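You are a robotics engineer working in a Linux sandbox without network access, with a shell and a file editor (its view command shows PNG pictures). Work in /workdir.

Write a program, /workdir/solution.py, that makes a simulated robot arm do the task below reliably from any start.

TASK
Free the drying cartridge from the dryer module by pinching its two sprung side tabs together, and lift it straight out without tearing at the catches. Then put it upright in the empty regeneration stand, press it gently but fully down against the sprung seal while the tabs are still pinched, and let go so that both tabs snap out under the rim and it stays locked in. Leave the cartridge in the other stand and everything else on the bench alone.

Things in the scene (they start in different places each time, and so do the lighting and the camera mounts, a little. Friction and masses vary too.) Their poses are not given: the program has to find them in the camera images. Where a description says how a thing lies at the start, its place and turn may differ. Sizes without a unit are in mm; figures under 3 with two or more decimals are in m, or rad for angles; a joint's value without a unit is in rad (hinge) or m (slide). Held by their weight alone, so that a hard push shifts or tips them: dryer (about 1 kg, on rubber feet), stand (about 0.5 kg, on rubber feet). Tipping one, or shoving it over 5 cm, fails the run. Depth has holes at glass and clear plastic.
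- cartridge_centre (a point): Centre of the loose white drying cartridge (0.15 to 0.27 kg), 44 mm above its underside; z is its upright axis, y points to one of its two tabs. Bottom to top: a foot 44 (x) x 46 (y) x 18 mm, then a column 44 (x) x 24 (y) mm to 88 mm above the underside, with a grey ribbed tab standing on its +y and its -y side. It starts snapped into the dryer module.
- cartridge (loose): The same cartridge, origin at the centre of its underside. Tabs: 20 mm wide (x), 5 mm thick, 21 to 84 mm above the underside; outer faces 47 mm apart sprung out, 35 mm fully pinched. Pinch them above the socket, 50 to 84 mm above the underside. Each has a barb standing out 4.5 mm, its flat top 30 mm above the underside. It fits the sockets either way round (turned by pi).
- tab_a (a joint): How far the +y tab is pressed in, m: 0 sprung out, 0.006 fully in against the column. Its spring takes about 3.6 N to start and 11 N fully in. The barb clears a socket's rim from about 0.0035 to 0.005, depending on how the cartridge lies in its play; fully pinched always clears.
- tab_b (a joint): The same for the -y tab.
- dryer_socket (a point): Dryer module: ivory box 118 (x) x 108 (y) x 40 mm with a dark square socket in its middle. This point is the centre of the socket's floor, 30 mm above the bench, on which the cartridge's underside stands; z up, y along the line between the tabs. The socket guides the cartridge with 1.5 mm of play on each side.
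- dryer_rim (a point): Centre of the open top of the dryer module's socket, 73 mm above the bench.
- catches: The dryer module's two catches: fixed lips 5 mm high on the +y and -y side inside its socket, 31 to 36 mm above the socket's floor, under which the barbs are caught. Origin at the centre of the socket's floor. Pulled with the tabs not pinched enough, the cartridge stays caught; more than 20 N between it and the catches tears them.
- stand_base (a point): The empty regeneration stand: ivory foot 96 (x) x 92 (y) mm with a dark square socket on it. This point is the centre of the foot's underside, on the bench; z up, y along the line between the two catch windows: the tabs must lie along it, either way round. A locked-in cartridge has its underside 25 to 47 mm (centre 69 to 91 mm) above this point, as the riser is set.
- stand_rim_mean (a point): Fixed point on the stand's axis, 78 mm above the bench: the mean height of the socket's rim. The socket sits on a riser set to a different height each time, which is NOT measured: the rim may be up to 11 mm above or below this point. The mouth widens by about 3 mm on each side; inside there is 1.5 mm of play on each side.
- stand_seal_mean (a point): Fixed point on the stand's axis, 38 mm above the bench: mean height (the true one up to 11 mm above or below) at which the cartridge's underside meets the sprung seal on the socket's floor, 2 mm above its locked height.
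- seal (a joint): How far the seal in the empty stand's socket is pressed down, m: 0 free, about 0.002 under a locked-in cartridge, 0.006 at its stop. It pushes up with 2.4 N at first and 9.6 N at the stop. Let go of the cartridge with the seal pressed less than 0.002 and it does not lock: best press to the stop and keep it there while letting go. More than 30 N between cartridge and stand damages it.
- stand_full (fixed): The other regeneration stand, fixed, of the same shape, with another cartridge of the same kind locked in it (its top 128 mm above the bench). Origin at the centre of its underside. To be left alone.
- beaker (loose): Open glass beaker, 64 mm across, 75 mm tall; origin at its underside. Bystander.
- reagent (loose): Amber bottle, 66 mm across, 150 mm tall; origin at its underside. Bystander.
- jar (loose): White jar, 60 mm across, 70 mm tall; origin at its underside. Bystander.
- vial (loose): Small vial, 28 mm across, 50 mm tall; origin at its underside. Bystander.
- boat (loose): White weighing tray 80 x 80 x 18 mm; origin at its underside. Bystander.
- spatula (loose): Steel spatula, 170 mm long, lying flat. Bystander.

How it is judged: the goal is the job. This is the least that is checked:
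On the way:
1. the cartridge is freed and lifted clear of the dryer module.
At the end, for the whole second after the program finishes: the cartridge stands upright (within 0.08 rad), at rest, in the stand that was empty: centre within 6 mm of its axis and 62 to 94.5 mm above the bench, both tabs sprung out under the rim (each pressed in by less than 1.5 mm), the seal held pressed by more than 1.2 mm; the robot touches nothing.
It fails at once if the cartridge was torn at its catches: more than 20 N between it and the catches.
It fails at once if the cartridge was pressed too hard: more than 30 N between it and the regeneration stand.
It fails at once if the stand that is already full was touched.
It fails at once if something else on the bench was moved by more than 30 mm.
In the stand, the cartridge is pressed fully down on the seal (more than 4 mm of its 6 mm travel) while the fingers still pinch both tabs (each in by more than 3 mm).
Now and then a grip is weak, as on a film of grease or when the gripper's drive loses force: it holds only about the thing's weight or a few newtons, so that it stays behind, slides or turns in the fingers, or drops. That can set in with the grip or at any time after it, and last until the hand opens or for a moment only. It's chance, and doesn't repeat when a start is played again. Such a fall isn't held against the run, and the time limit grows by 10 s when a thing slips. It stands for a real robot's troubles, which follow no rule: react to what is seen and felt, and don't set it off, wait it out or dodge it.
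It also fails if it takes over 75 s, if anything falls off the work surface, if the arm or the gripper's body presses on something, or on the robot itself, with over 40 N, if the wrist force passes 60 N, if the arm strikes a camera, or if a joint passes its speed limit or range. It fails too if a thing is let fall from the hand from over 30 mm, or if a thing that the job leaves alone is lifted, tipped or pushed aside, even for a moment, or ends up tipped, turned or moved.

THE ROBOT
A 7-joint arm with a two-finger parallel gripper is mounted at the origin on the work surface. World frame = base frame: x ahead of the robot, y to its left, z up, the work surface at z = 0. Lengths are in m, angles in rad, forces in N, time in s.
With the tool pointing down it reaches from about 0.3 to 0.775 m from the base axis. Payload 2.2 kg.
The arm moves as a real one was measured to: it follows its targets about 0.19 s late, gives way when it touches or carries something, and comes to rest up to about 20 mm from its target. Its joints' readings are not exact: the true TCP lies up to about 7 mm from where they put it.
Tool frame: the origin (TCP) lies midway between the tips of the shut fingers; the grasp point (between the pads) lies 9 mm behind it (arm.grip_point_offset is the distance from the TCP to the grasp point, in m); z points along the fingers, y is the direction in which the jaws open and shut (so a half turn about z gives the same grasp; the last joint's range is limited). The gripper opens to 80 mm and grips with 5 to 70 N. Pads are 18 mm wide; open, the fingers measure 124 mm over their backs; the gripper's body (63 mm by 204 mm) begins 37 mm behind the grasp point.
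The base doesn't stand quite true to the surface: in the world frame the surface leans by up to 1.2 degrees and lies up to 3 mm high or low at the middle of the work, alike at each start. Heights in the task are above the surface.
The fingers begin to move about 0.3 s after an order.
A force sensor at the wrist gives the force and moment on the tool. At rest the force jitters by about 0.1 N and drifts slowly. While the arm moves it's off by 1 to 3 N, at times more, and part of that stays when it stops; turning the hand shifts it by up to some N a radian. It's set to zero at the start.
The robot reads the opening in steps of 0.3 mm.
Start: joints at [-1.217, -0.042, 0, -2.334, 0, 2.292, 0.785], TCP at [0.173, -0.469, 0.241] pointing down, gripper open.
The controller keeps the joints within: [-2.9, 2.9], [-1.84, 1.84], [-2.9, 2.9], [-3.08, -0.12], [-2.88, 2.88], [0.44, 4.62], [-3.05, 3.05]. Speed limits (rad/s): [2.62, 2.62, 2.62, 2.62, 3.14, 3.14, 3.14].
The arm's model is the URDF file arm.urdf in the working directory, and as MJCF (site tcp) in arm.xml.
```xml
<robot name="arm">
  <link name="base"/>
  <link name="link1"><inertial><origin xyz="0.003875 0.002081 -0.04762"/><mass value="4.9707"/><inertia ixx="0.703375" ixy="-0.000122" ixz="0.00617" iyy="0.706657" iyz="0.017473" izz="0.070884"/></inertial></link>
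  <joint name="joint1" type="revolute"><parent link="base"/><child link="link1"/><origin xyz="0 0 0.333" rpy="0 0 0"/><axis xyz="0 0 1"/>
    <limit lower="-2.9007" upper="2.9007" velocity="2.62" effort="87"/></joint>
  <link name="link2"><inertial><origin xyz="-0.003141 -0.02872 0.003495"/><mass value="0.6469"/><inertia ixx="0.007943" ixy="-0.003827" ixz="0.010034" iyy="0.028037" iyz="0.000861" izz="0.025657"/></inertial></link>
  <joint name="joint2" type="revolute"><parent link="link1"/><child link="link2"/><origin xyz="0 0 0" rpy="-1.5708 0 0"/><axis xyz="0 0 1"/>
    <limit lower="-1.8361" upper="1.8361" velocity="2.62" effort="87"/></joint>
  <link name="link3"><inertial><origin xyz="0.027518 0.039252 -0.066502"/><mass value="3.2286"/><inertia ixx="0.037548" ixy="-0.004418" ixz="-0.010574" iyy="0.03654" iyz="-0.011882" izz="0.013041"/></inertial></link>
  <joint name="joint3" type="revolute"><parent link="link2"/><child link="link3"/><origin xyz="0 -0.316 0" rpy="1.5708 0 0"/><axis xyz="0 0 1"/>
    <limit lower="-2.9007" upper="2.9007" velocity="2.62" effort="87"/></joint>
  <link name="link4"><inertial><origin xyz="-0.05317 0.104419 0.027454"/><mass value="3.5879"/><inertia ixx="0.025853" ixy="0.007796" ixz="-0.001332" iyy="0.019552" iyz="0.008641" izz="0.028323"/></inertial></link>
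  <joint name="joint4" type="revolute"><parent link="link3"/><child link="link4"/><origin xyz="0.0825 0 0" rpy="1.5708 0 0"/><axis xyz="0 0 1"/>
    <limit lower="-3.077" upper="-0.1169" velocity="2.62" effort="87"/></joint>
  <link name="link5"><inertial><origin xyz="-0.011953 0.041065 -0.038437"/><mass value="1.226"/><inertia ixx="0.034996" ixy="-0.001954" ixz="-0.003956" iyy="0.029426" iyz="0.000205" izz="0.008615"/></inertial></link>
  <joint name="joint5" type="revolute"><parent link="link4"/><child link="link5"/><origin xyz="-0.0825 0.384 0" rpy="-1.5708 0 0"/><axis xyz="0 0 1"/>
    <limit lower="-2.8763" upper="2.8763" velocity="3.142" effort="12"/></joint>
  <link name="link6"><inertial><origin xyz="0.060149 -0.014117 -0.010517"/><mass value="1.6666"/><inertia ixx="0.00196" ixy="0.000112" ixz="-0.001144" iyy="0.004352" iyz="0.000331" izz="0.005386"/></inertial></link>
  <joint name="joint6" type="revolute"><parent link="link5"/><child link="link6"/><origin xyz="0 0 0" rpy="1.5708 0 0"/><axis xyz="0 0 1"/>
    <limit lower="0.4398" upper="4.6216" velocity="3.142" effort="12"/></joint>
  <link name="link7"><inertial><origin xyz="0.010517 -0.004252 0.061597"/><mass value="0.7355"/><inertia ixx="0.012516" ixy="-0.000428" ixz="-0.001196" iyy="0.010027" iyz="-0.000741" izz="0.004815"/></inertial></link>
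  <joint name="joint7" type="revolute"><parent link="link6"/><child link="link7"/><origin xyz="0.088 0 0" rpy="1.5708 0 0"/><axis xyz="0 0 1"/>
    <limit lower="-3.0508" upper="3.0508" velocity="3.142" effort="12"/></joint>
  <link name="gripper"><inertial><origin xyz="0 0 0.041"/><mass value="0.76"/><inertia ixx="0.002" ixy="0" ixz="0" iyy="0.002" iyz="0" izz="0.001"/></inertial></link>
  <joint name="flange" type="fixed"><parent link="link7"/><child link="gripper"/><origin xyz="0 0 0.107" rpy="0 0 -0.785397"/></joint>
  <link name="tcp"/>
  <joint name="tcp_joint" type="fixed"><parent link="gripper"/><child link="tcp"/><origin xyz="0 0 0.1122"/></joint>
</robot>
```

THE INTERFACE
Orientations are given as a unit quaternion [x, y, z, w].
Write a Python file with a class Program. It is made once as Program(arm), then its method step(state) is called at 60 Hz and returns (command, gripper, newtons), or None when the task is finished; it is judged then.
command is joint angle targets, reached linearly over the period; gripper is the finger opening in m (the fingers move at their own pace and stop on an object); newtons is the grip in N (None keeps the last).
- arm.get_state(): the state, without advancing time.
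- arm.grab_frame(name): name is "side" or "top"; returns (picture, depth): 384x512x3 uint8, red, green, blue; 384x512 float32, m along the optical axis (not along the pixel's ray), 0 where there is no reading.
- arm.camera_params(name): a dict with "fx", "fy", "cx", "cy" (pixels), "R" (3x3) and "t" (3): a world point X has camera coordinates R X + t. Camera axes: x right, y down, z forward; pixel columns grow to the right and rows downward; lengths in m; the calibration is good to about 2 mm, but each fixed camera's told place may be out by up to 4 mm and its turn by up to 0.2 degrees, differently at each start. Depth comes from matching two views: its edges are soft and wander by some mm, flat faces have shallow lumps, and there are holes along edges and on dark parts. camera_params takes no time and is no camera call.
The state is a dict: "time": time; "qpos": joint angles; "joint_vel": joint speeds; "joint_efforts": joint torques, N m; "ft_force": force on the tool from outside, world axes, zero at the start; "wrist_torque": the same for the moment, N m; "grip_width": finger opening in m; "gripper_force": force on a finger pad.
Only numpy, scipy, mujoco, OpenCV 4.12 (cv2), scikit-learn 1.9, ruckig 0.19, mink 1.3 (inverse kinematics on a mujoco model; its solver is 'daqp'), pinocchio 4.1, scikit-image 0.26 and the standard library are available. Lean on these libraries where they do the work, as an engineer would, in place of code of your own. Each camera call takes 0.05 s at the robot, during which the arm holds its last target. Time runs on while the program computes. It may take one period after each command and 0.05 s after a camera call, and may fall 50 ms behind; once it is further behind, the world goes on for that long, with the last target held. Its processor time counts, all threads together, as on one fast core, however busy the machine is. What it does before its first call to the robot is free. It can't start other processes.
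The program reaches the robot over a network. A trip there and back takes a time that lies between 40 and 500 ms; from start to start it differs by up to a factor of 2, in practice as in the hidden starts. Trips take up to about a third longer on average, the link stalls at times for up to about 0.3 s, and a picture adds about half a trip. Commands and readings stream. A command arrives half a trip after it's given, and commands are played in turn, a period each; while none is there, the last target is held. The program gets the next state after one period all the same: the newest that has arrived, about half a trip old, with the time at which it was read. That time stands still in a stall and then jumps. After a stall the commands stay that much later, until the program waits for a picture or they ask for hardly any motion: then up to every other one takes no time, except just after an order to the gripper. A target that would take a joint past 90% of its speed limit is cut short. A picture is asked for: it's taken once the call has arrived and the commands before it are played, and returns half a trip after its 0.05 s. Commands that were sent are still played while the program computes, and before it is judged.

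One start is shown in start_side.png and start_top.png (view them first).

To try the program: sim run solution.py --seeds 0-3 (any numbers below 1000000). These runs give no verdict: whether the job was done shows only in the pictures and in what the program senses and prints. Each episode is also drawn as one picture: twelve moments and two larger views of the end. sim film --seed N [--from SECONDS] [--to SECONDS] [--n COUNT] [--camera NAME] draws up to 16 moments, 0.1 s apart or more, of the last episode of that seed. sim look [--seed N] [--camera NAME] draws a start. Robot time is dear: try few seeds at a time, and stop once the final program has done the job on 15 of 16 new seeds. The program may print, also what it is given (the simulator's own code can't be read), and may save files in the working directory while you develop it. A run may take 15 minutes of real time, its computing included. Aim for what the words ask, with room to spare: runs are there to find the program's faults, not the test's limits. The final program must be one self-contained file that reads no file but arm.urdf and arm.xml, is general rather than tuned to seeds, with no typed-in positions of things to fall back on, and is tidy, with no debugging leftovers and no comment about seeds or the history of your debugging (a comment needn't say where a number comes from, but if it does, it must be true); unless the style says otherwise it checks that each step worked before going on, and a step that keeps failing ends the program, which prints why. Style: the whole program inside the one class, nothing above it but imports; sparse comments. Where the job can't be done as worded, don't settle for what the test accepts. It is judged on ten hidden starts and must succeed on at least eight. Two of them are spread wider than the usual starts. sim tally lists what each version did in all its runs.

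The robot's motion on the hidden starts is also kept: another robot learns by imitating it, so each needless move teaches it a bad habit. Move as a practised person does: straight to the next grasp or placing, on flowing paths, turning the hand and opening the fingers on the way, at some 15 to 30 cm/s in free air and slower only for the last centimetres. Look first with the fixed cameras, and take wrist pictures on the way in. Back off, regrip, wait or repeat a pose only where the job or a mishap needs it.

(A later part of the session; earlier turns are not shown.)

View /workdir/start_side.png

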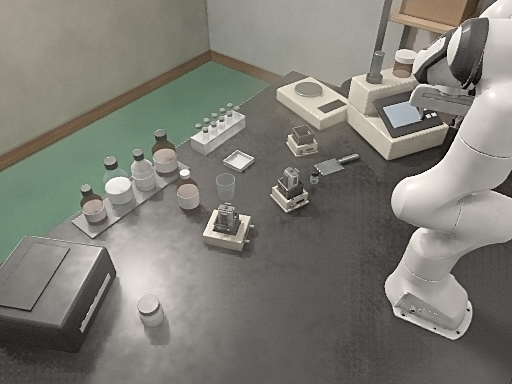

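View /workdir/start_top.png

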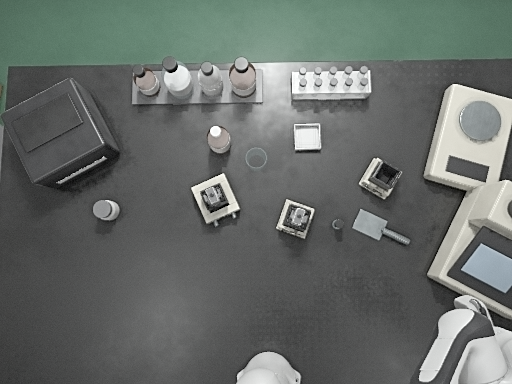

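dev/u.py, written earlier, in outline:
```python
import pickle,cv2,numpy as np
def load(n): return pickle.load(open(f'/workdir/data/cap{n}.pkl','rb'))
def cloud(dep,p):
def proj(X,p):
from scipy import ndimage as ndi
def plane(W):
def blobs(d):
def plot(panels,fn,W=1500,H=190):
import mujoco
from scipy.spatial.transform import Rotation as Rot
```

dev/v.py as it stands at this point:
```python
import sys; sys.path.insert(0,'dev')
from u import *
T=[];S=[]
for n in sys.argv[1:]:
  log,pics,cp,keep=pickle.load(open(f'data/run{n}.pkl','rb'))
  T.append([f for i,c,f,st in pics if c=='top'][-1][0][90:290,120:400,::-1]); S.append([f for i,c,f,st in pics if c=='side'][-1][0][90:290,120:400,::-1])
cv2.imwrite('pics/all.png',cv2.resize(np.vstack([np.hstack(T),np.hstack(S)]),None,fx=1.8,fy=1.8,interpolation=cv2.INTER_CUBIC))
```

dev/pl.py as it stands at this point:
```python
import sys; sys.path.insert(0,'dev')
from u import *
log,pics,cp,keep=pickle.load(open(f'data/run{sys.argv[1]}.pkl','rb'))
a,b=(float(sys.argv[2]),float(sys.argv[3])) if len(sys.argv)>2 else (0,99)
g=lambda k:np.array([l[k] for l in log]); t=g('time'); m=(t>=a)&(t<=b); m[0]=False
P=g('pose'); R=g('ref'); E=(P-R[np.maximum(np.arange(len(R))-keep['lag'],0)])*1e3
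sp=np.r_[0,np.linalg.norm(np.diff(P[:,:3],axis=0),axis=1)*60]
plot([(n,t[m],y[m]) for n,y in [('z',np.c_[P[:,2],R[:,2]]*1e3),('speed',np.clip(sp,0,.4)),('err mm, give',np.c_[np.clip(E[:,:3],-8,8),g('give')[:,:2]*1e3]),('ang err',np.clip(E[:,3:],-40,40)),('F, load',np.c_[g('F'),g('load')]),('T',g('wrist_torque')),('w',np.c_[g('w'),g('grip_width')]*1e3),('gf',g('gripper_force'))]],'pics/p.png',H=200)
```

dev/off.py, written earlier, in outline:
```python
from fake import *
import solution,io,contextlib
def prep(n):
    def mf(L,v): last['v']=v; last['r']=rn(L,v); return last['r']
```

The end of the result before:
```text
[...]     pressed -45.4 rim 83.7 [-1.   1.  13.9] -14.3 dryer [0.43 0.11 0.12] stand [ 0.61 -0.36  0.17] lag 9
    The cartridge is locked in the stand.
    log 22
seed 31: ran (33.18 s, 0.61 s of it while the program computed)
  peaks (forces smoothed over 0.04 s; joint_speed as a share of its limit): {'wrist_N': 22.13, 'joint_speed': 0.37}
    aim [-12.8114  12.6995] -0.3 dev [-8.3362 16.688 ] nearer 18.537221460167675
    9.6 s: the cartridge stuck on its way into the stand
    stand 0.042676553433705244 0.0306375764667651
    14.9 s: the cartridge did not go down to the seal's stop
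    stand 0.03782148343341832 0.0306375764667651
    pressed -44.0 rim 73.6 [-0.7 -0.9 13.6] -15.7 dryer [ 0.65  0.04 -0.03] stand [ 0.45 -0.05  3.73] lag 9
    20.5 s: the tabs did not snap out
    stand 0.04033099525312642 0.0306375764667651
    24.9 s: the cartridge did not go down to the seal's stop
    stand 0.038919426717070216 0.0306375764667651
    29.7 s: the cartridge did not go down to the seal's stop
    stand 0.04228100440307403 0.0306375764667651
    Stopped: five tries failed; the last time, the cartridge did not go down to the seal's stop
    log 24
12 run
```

```bash
cd /workdir; cat > dev/v.py <<'E'
import sys; sys.path.insert(0,'dev')
from u import *
T=[];S=[];A=[]
for n in sys.argv[1:]:
  log,pics,cp,keep=pickle.load(open(f'data/run{n}.pkl','rb')); print(keep['dryer'],keep['stand'],keep['stand_seen'])
  for L,k in ((T,0),(S,1)):
    u,v=proj([*keep['stand'][:2],.04],keep['cameras'][pics[k][1]]).astype(int); cr=pics[k][2][0][v-30:v+30,u-30:u+30,::-1]; L.append(cv2.resize((255*(cr/cr.max())**.8).astype(np.uint8),(480,480),interpolation=cv2.INTER_CUBIC))
  A.append(cv2.resize(pics[0][2][0][...,::-1],(480,360)))
cv2.imwrite('pics/all.png',np.vstack([np.hstack(A),np.hstack(T),np.hstack(S)]))
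E
python dev/v.py 19 23 24 16; python dev/pl.py 19 5 22
```

View /workdir/pics/all.png

View /workdir/pics/p.png

```text
[0.55927446 0.19717521 3.16076613] [ 0.57552183 -0.38923545 -0.10343438] [ 0.58006279 -0.39823177 -0.10012825  0.07394123]
[ 0.55824651  0.0806423  -0.15770326] [ 0.59329799 -0.34683526  5.27441149] [ 0.59697611 -0.35033694  5.33229347  0.07846774]
[ 0.64567071  0.0391513  -0.02979292] [ 0.45240083 -0.0522301   3.72545234] [ 0.44855412 -0.05789904  3.71785866  0.07363758]
[ 0.50857753  0.30291614 -0.46585652] [ 0.55948978 -0.09610131  2.96148745] [ 0.55582374 -0.09010426  2.96068002  0.08211022]
```

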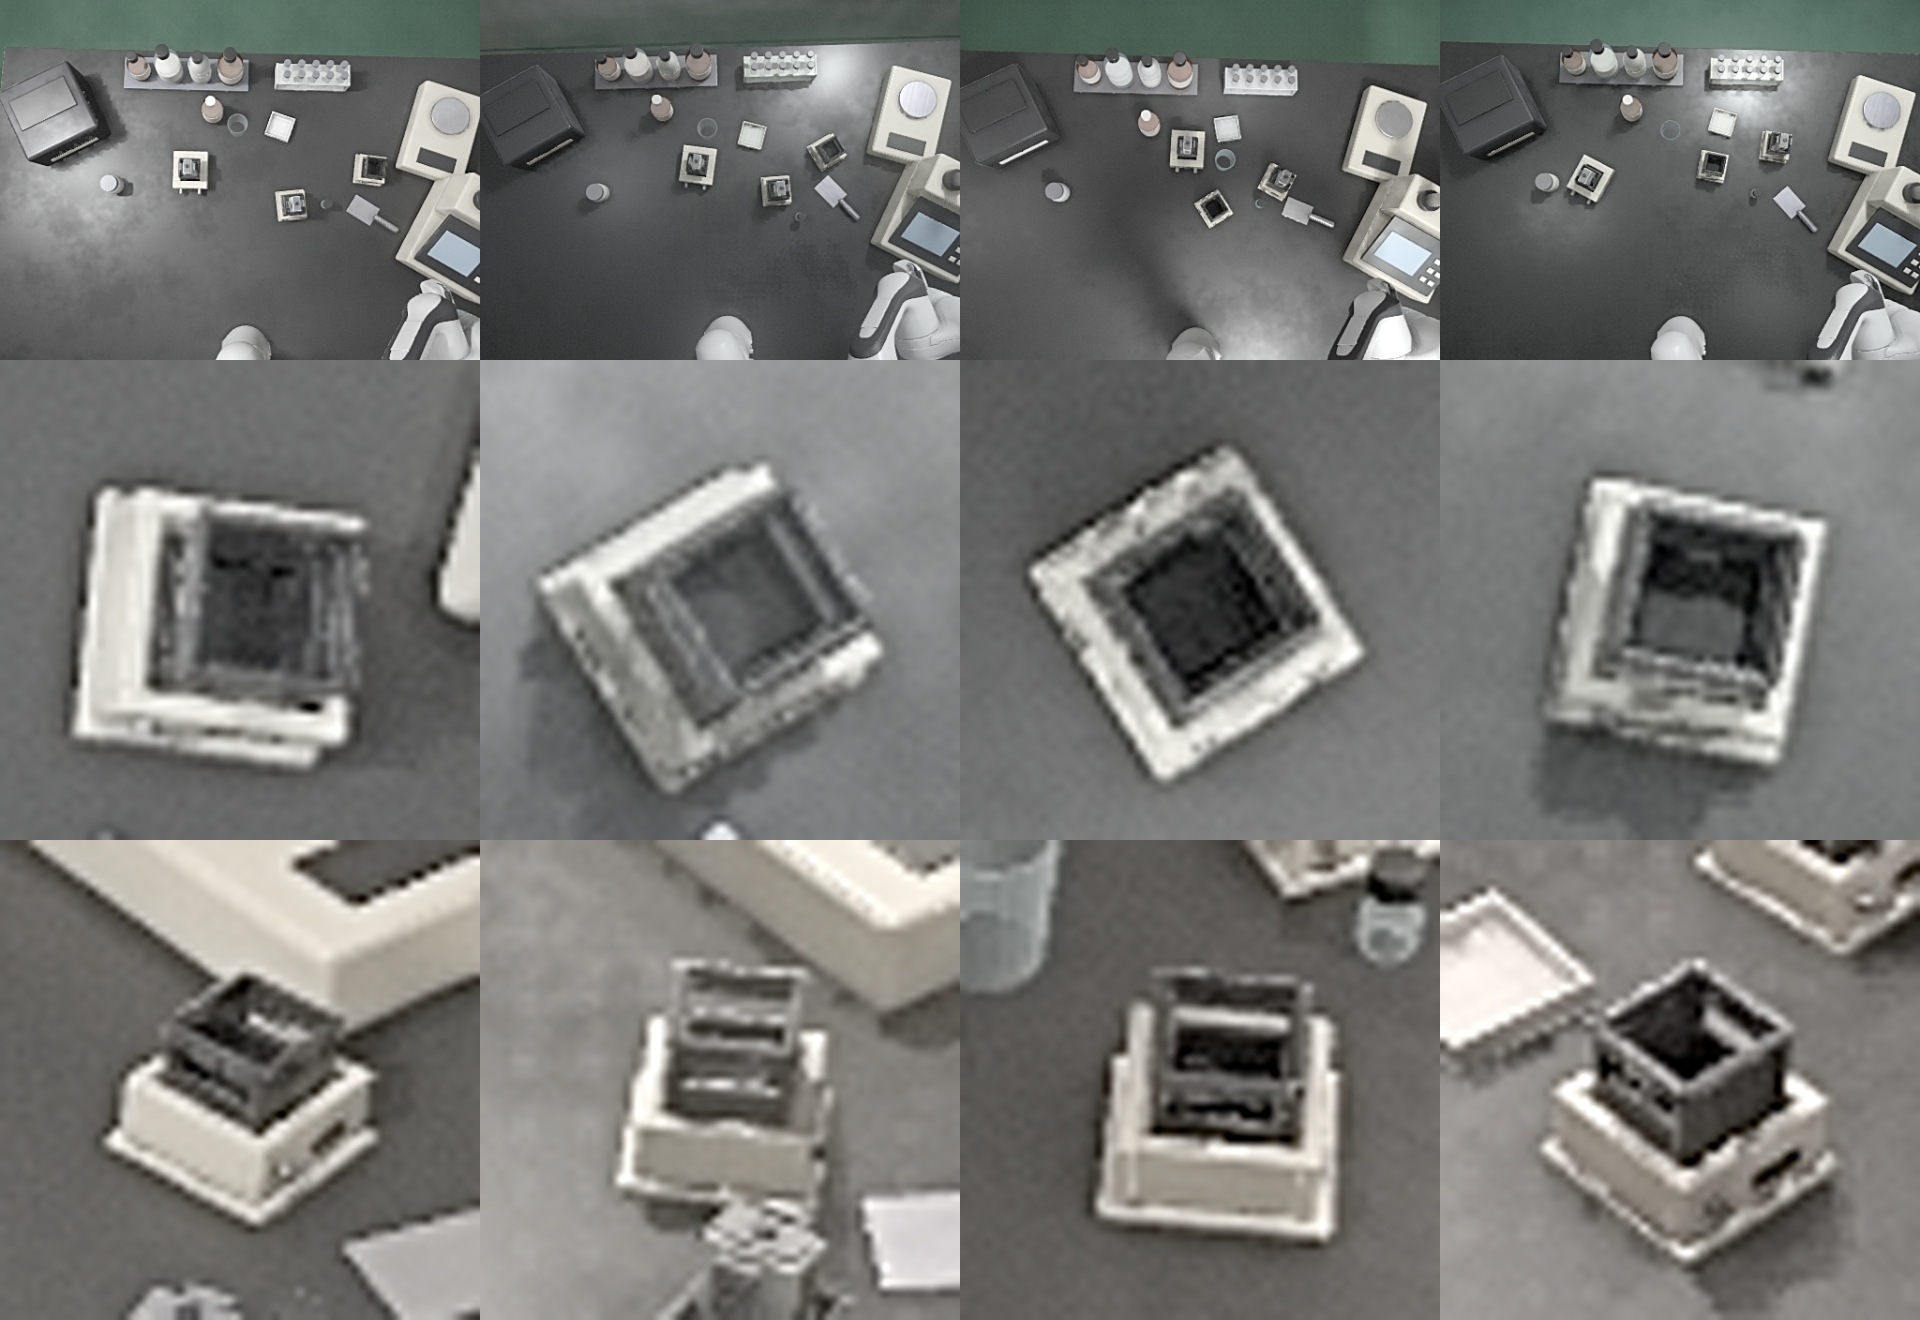

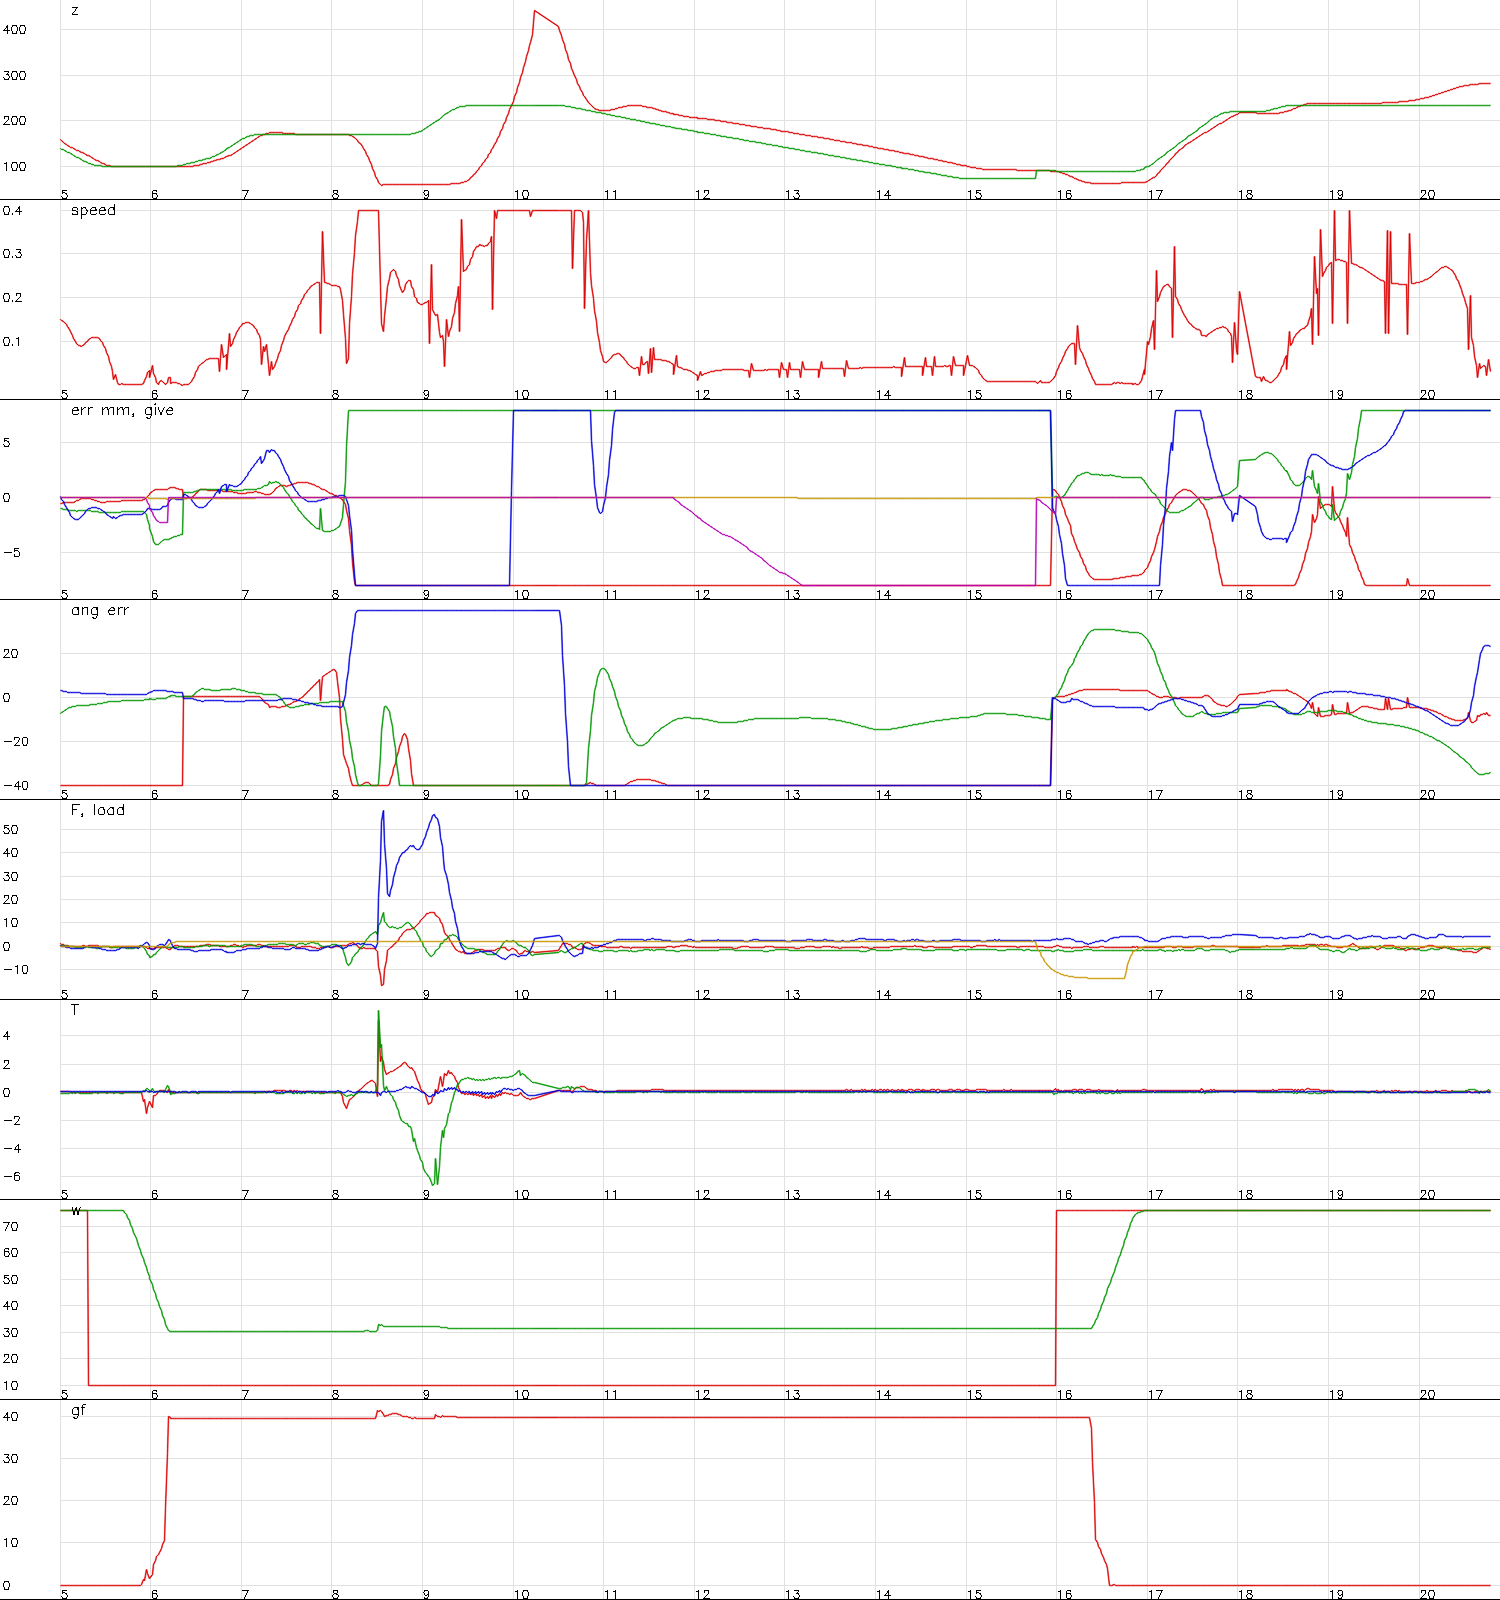

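```bash
cd /workdir; python dev/pl.py 24 5 22; cp pics/p.png pics/p2.png; python dev/pl.py 18 8 18; cat > dev/v2.py <<'E'
import sys; sys.path.insert(0,'dev')
from u import *
R=[]
for n in sys.argv[1:]:
  log,pics,cp,keep=pickle.load(open(f'data/run{n}.pkl','rb')); T=[]
  u,v=proj([*keep['stand'][:2],.11],keep['cameras']['side']).astype(int)
  for i,c,f,st in [p for p in pics if p[1]=='side'][:5]:
    cr=f[0][v-35:v+50,u-28:u+28,::-1]; T.append((255*(cr/cr.max())**.8).astype(np.uint8))
  R.append(np.hstack(T+[T[0]*0]*(5-len(T))))
cv2.imwrite('pics/all.png',cv2.resize(np.vstack(R),None,fx=7,fy=7,interpolation=cv2.INTER_CUBIC))
E
python dev/v2.py 24 23
```

View /workdir/pics/all.png

View /workdir/pics/p2.png

View /workdir/pics/p.png

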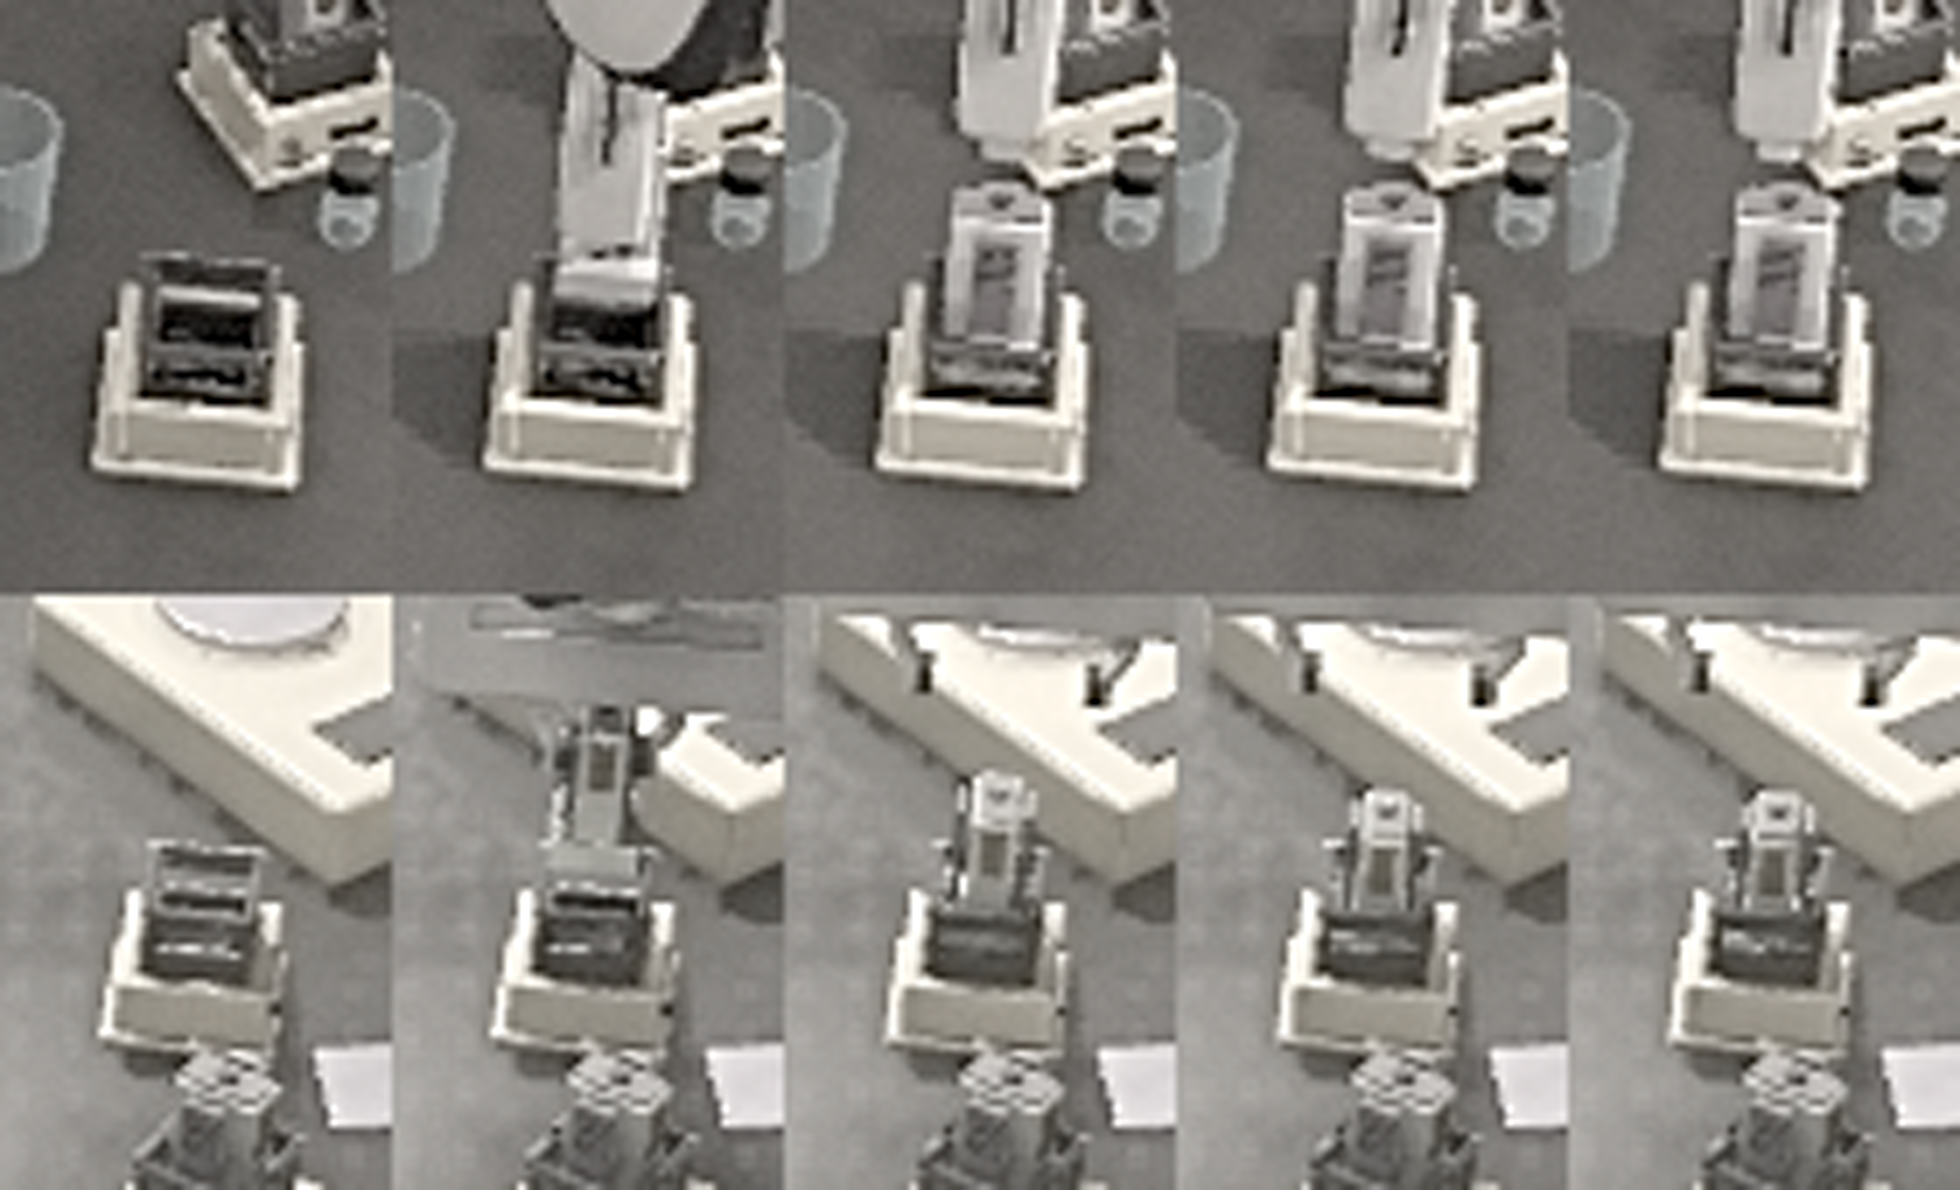

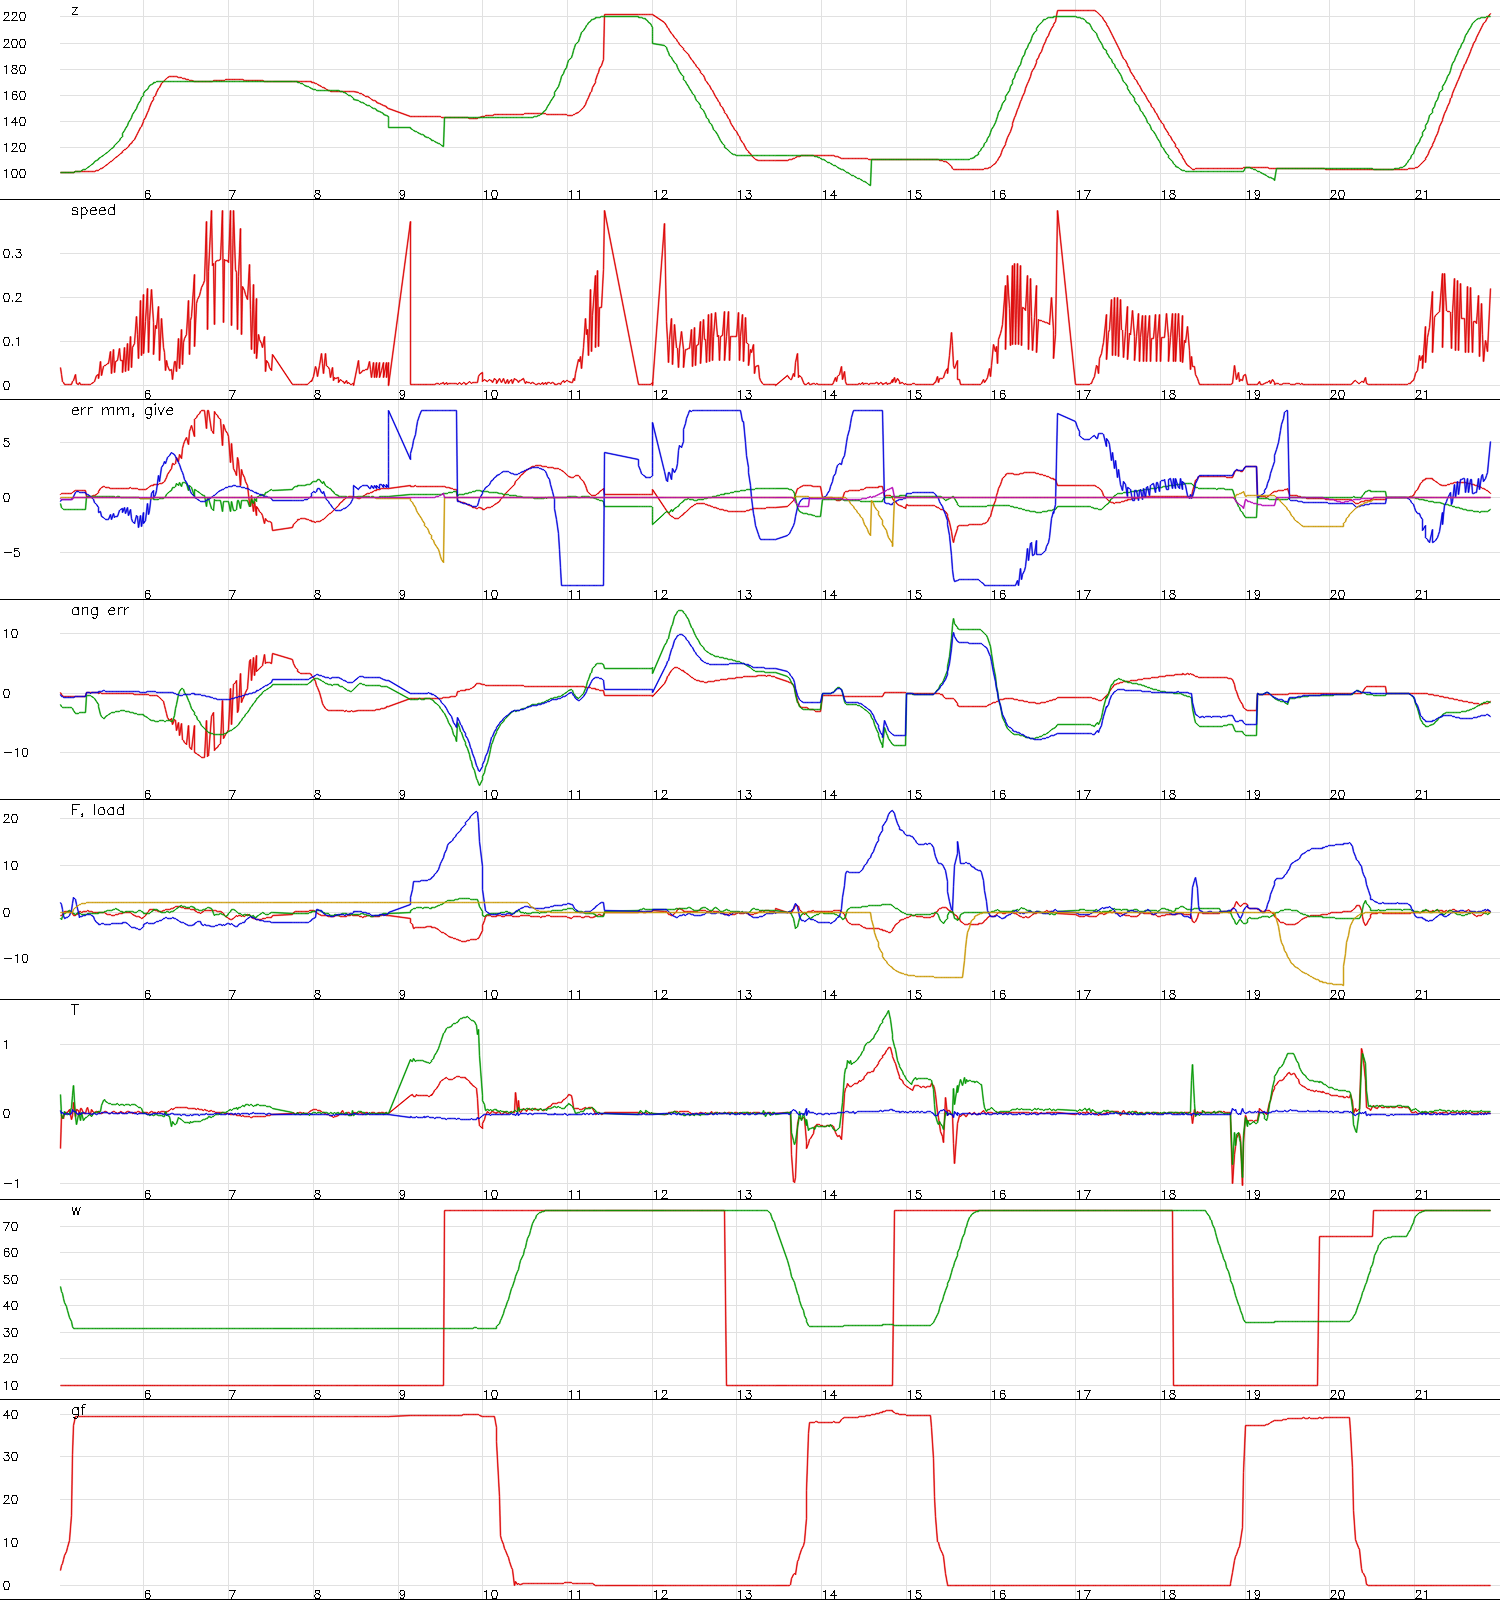

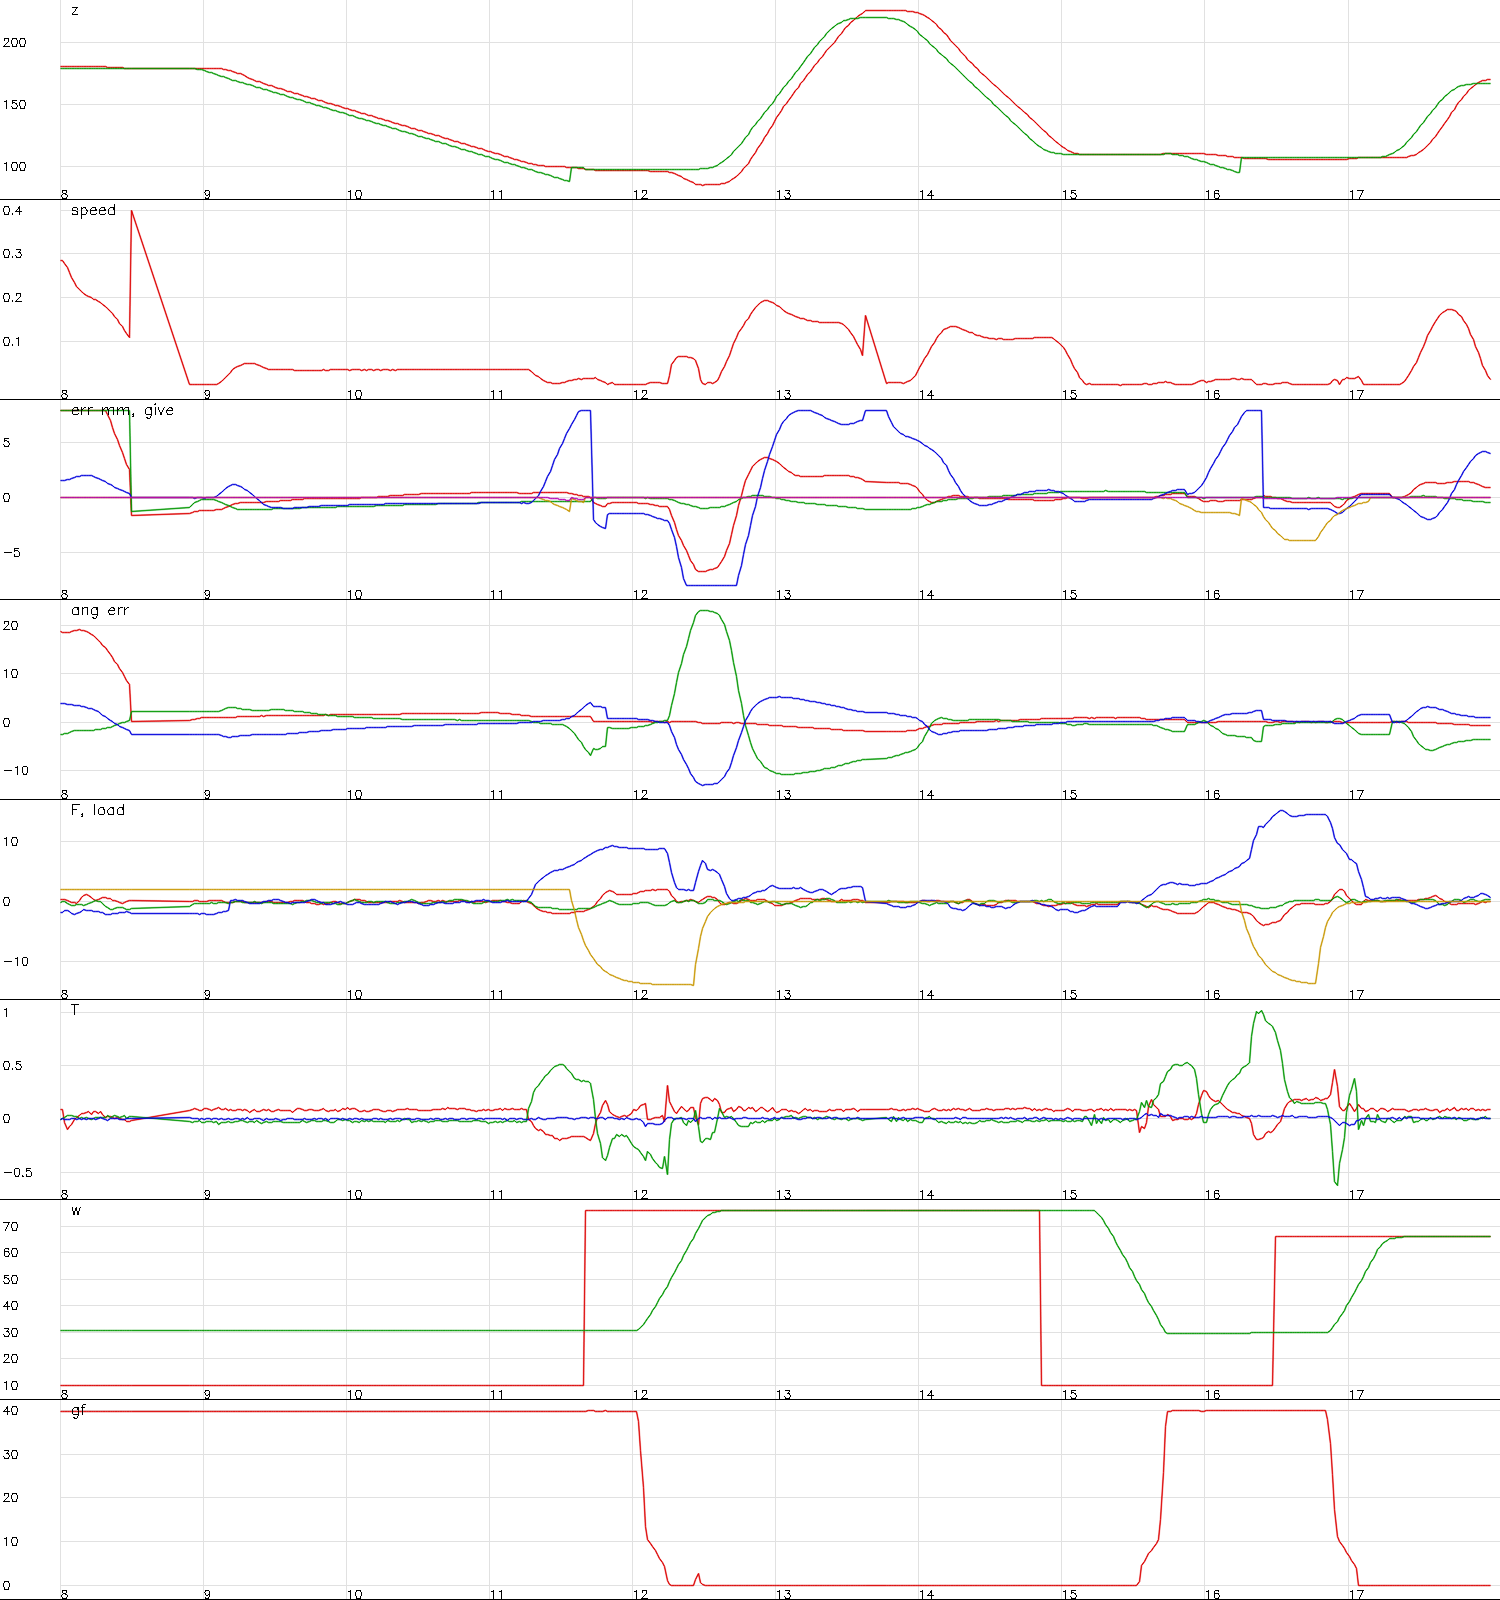

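```bash
cd /workdir; cat > dev/rim.py <<'E'
from off import *
from multiprocessing import Pool
def one(n):
    p,a,log,pics,k=prep(n); g=lambda x:np.array([l[x] for l in log]); true=np.nan
    if n not in (0,9,10,11,12,19,23,24):
        z=g('pose')[:,2]; i=np.argmax((g('F')[:,2]>13.4)&(np.arange(len(z))>pics[2][0])); true=(z[i]-k['held'])*1e3+46.8
        if n==18: true=95.5-71+46.8
    x,y,yaw=p.stand; yaw=(yaw+np.pi/4)%(np.pi/2)-np.pi/4; c,s=np.cos(yaw),np.sin(yaw); out=[]
    for cam,pl,f in (('top',p.stand,pics[0][2]),('side',p.stand_seen,pics[1][2])):
        W=p.cloud(p.cameras[cam],f[1]); d=np.abs((W[:,:2]-pl[:2])@np.array([[c,-s],[s,c]])).max(1)
        ring=W[(d>.06)&(d<.1)&(W[:,2]<.015),2]; b=np.median(ring); h=W[d<.04,2]
        out+=[(np.percentile(h,90)-b)*1e3]
    cam=p.cameras['side']; pic=p.backdrop; o=np.r_[p.stand_seen[:2],0]; ys=(p.stand_seen[2]+np.pi/4)%(np.pi/2)-np.pi/4; R=Rot.from_euler('z',ys).as_matrix()
    mask=p.region(cam,p.stand_shape(90),o,R,2); px=np.float32(np.argwhere(mask)[:,::-1]); v=pic[mask]/np.percentile(pic[mask],90); H=np.arange(62,95.)
    cost=np.array([np.sum(p.misfit(p.render(cam,p.stand_shape(h),o,R,px),v)**2) for h in H])
    def shape2(r): return p.stand_shape(r)[:3]+[(0,0,65,64,39.5,r-27),(0,0,62,62,r-27,r-12),(0,0,63,66,r-12,r),(0,0,53,55,r,r)]
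    cost2=np.array([np.sum(p.misfit(p.render(cam,shape2(h),o,R,px),v)**2) for h in H])
    con=[]
    for q in (0,1,-1):
        Rq=Rot.from_euler('z',ys+q*np.pi/2).as_matrix(); eye=Rq.T@(-cam['t']@cam['R']-o); facing=-eye[0]/np.hypot(*eye[:2])
        def samp(Y,Z):
            P=np.array([(-42.5,y,z) for y in Y for z in Z])/1e3@Rq.T+o; return ndi.map_coordinates(pic,p.project(cam,P).T[::-1],order=1)
        lab=samp(range(-22,-1,4),(18,21)); face=samp(range(-22,-1,4),(8,32))
        con+=[facing,1-np.mean(lab)/np.mean(face)] if facing>0.05 else [np.nan]*2
    return np.r_[n,true,p.rim*1e3,H[cost.argmin()],H[cost2.argmin()],out,np.degrees(ys),np.array(con)*100]
A=np.array(Pool(4).map(one,[n for n in range(1,25)])); print(A)
for c in range(2,7): d=A[:,c]-A[:,1]; print(c,np.nanmean(d).round(1),np.nanstd(d).round(1),np.nanmax(abs(d-np.nanmean(d))).round(1))
m=~np.isnan(A[:,1])
for cols in ([5],[6],[5,6]):
    X=np.c_[A[m][:,cols],np.ones(m.sum())]; w=np.linalg.lstsq(X,A[m,1])[0]; print(cols,w.round(2).tolist(),(X@w-A[m,1]).std())
E
export OMP_NUM_THREADS=1 OPENBLAS_NUM_THREADS=1; python dev/rim.py
```

```text
[[  1.   80.1  81.3  81.   82.   69.2  67.1   0.6  51.1  55.2   nan   nan  86.  -12.3]
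 [  2.   75.9  75.5  75.   75.   60.8  65.9   2.9  51.6  51.7   nan   nan  85.7   7.3]
 [  3.   80.5  77.9  78.   78.   66.1  68.2 -34.   92.5  68.9   nan   nan  37.9   3.6]
 [  4.   82.7  81.8  82.   82.   67.8  67.8 -23.9  78.1  56.2   nan   nan  62.5   3. ]
 [  5.   88.1  87.6  88.   87.   70.4  78.1  -0.9  53.5  45.3   nan   nan  84.5   5.7]
 [  6.   78.4  77.5  77.   77.   64.7  66.2 -17.8  75.9  64.7   nan   nan  65.2   2.7]
 [  7.   70.7  70.8  71.   72.   57.9  56.7  25.3   9.2   3.5   nan   nan  99.6  -0.6]
 [  8.   83.9  84.9  85.   85.   69.6  74.5 -15.1  77.4  58.6   nan   nan  63.3   6.5]
 [  9.    nan  81.6  81.   81.   66.6  67.5 -29.3  89.6  68.4   nan   nan  44.4   4.9]
 [ 10.    nan  73.1  81.   81.   63.6  66.    1.4  56.5  48.9   nan   nan  82.5   3.3]
 [ 11.    nan  80.6  80.   80.   67.2  67.9 -16.1  71.6  57.7   nan   nan  69.8   6.8]
 [ 12.    nan  83.9  84.   84.   66.2  70.6 -10.8  68.2  55.4   nan   nan  73.2   6.4]
 [ 13.   71.5  70.7  71.   70.   55.9  56.2  12.3  36.2  41.7   nan   nan  93.2   4.6]
 [ 14.   68.9  69.4  69.   69.   56.6  59.1 -30.8  85.9  64.    nan   nan  51.2   1.9]
 [ 15.   67.   68.3  67.   68.   56.4  55.5 -15.5  70.9  57.7   nan   nan  70.5   9.5]
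 [ 16.   82.4  82.1  82.   82.   66.7  66.4 -10.4  73.2  65.9   nan   nan  68.1   1.8]
 [ 17.   86.   85.8  86.   86.   69.2  70.  -10.1  70.7  61.1   nan   nan  70.7  13.8]
 [ 18.   71.3  81.7  73.   73.   59.8  60.6 -21.1  87.8  68.9   nan   nan  47.9   7.2]
 [ 19.    nan  73.9  74.   74.   62.9  61.6  -5.7  55.9  50.3   nan   nan  82.9  -1.7]
 [ 20.   77.8  78.9  79.   79.   63.2  66.3  22.4  14.    2.4   nan   nan  99.    5.2]
 [ 21.   76.2  76.5  76.   76.   60.3  64.6   8.2  40.   38.    nan   nan  91.7  -1.8]
 [ 22.   85.1  83.7  84.   83.   70.6  68.8  10.4  33.3  42.1   nan   nan  94.3  -6.8]
 [ 23.    nan  78.5  85.   86.   70.4  63.9  35.5   nan   nan   nan   nan  99.6  -0.8]
 [ 24.    nan  73.6  74.   74.   61.1  57.9  33.    nan   nan   nan   nan 100.   11. ]]
2 0.5 2.7 9.9
3 -0.2 1.0 2.3
4 -0.2 1.3 2.3
5 -14.2 2.0 3.6
6 -12.6 2.3 3.7
[5] [1.15, 4.41] 1.788600494663122
[6] [0.96, 15.43] 2.302687274133324
[5, 6] [0.77, 0.36, 5.04] 1.5139197607575525
```

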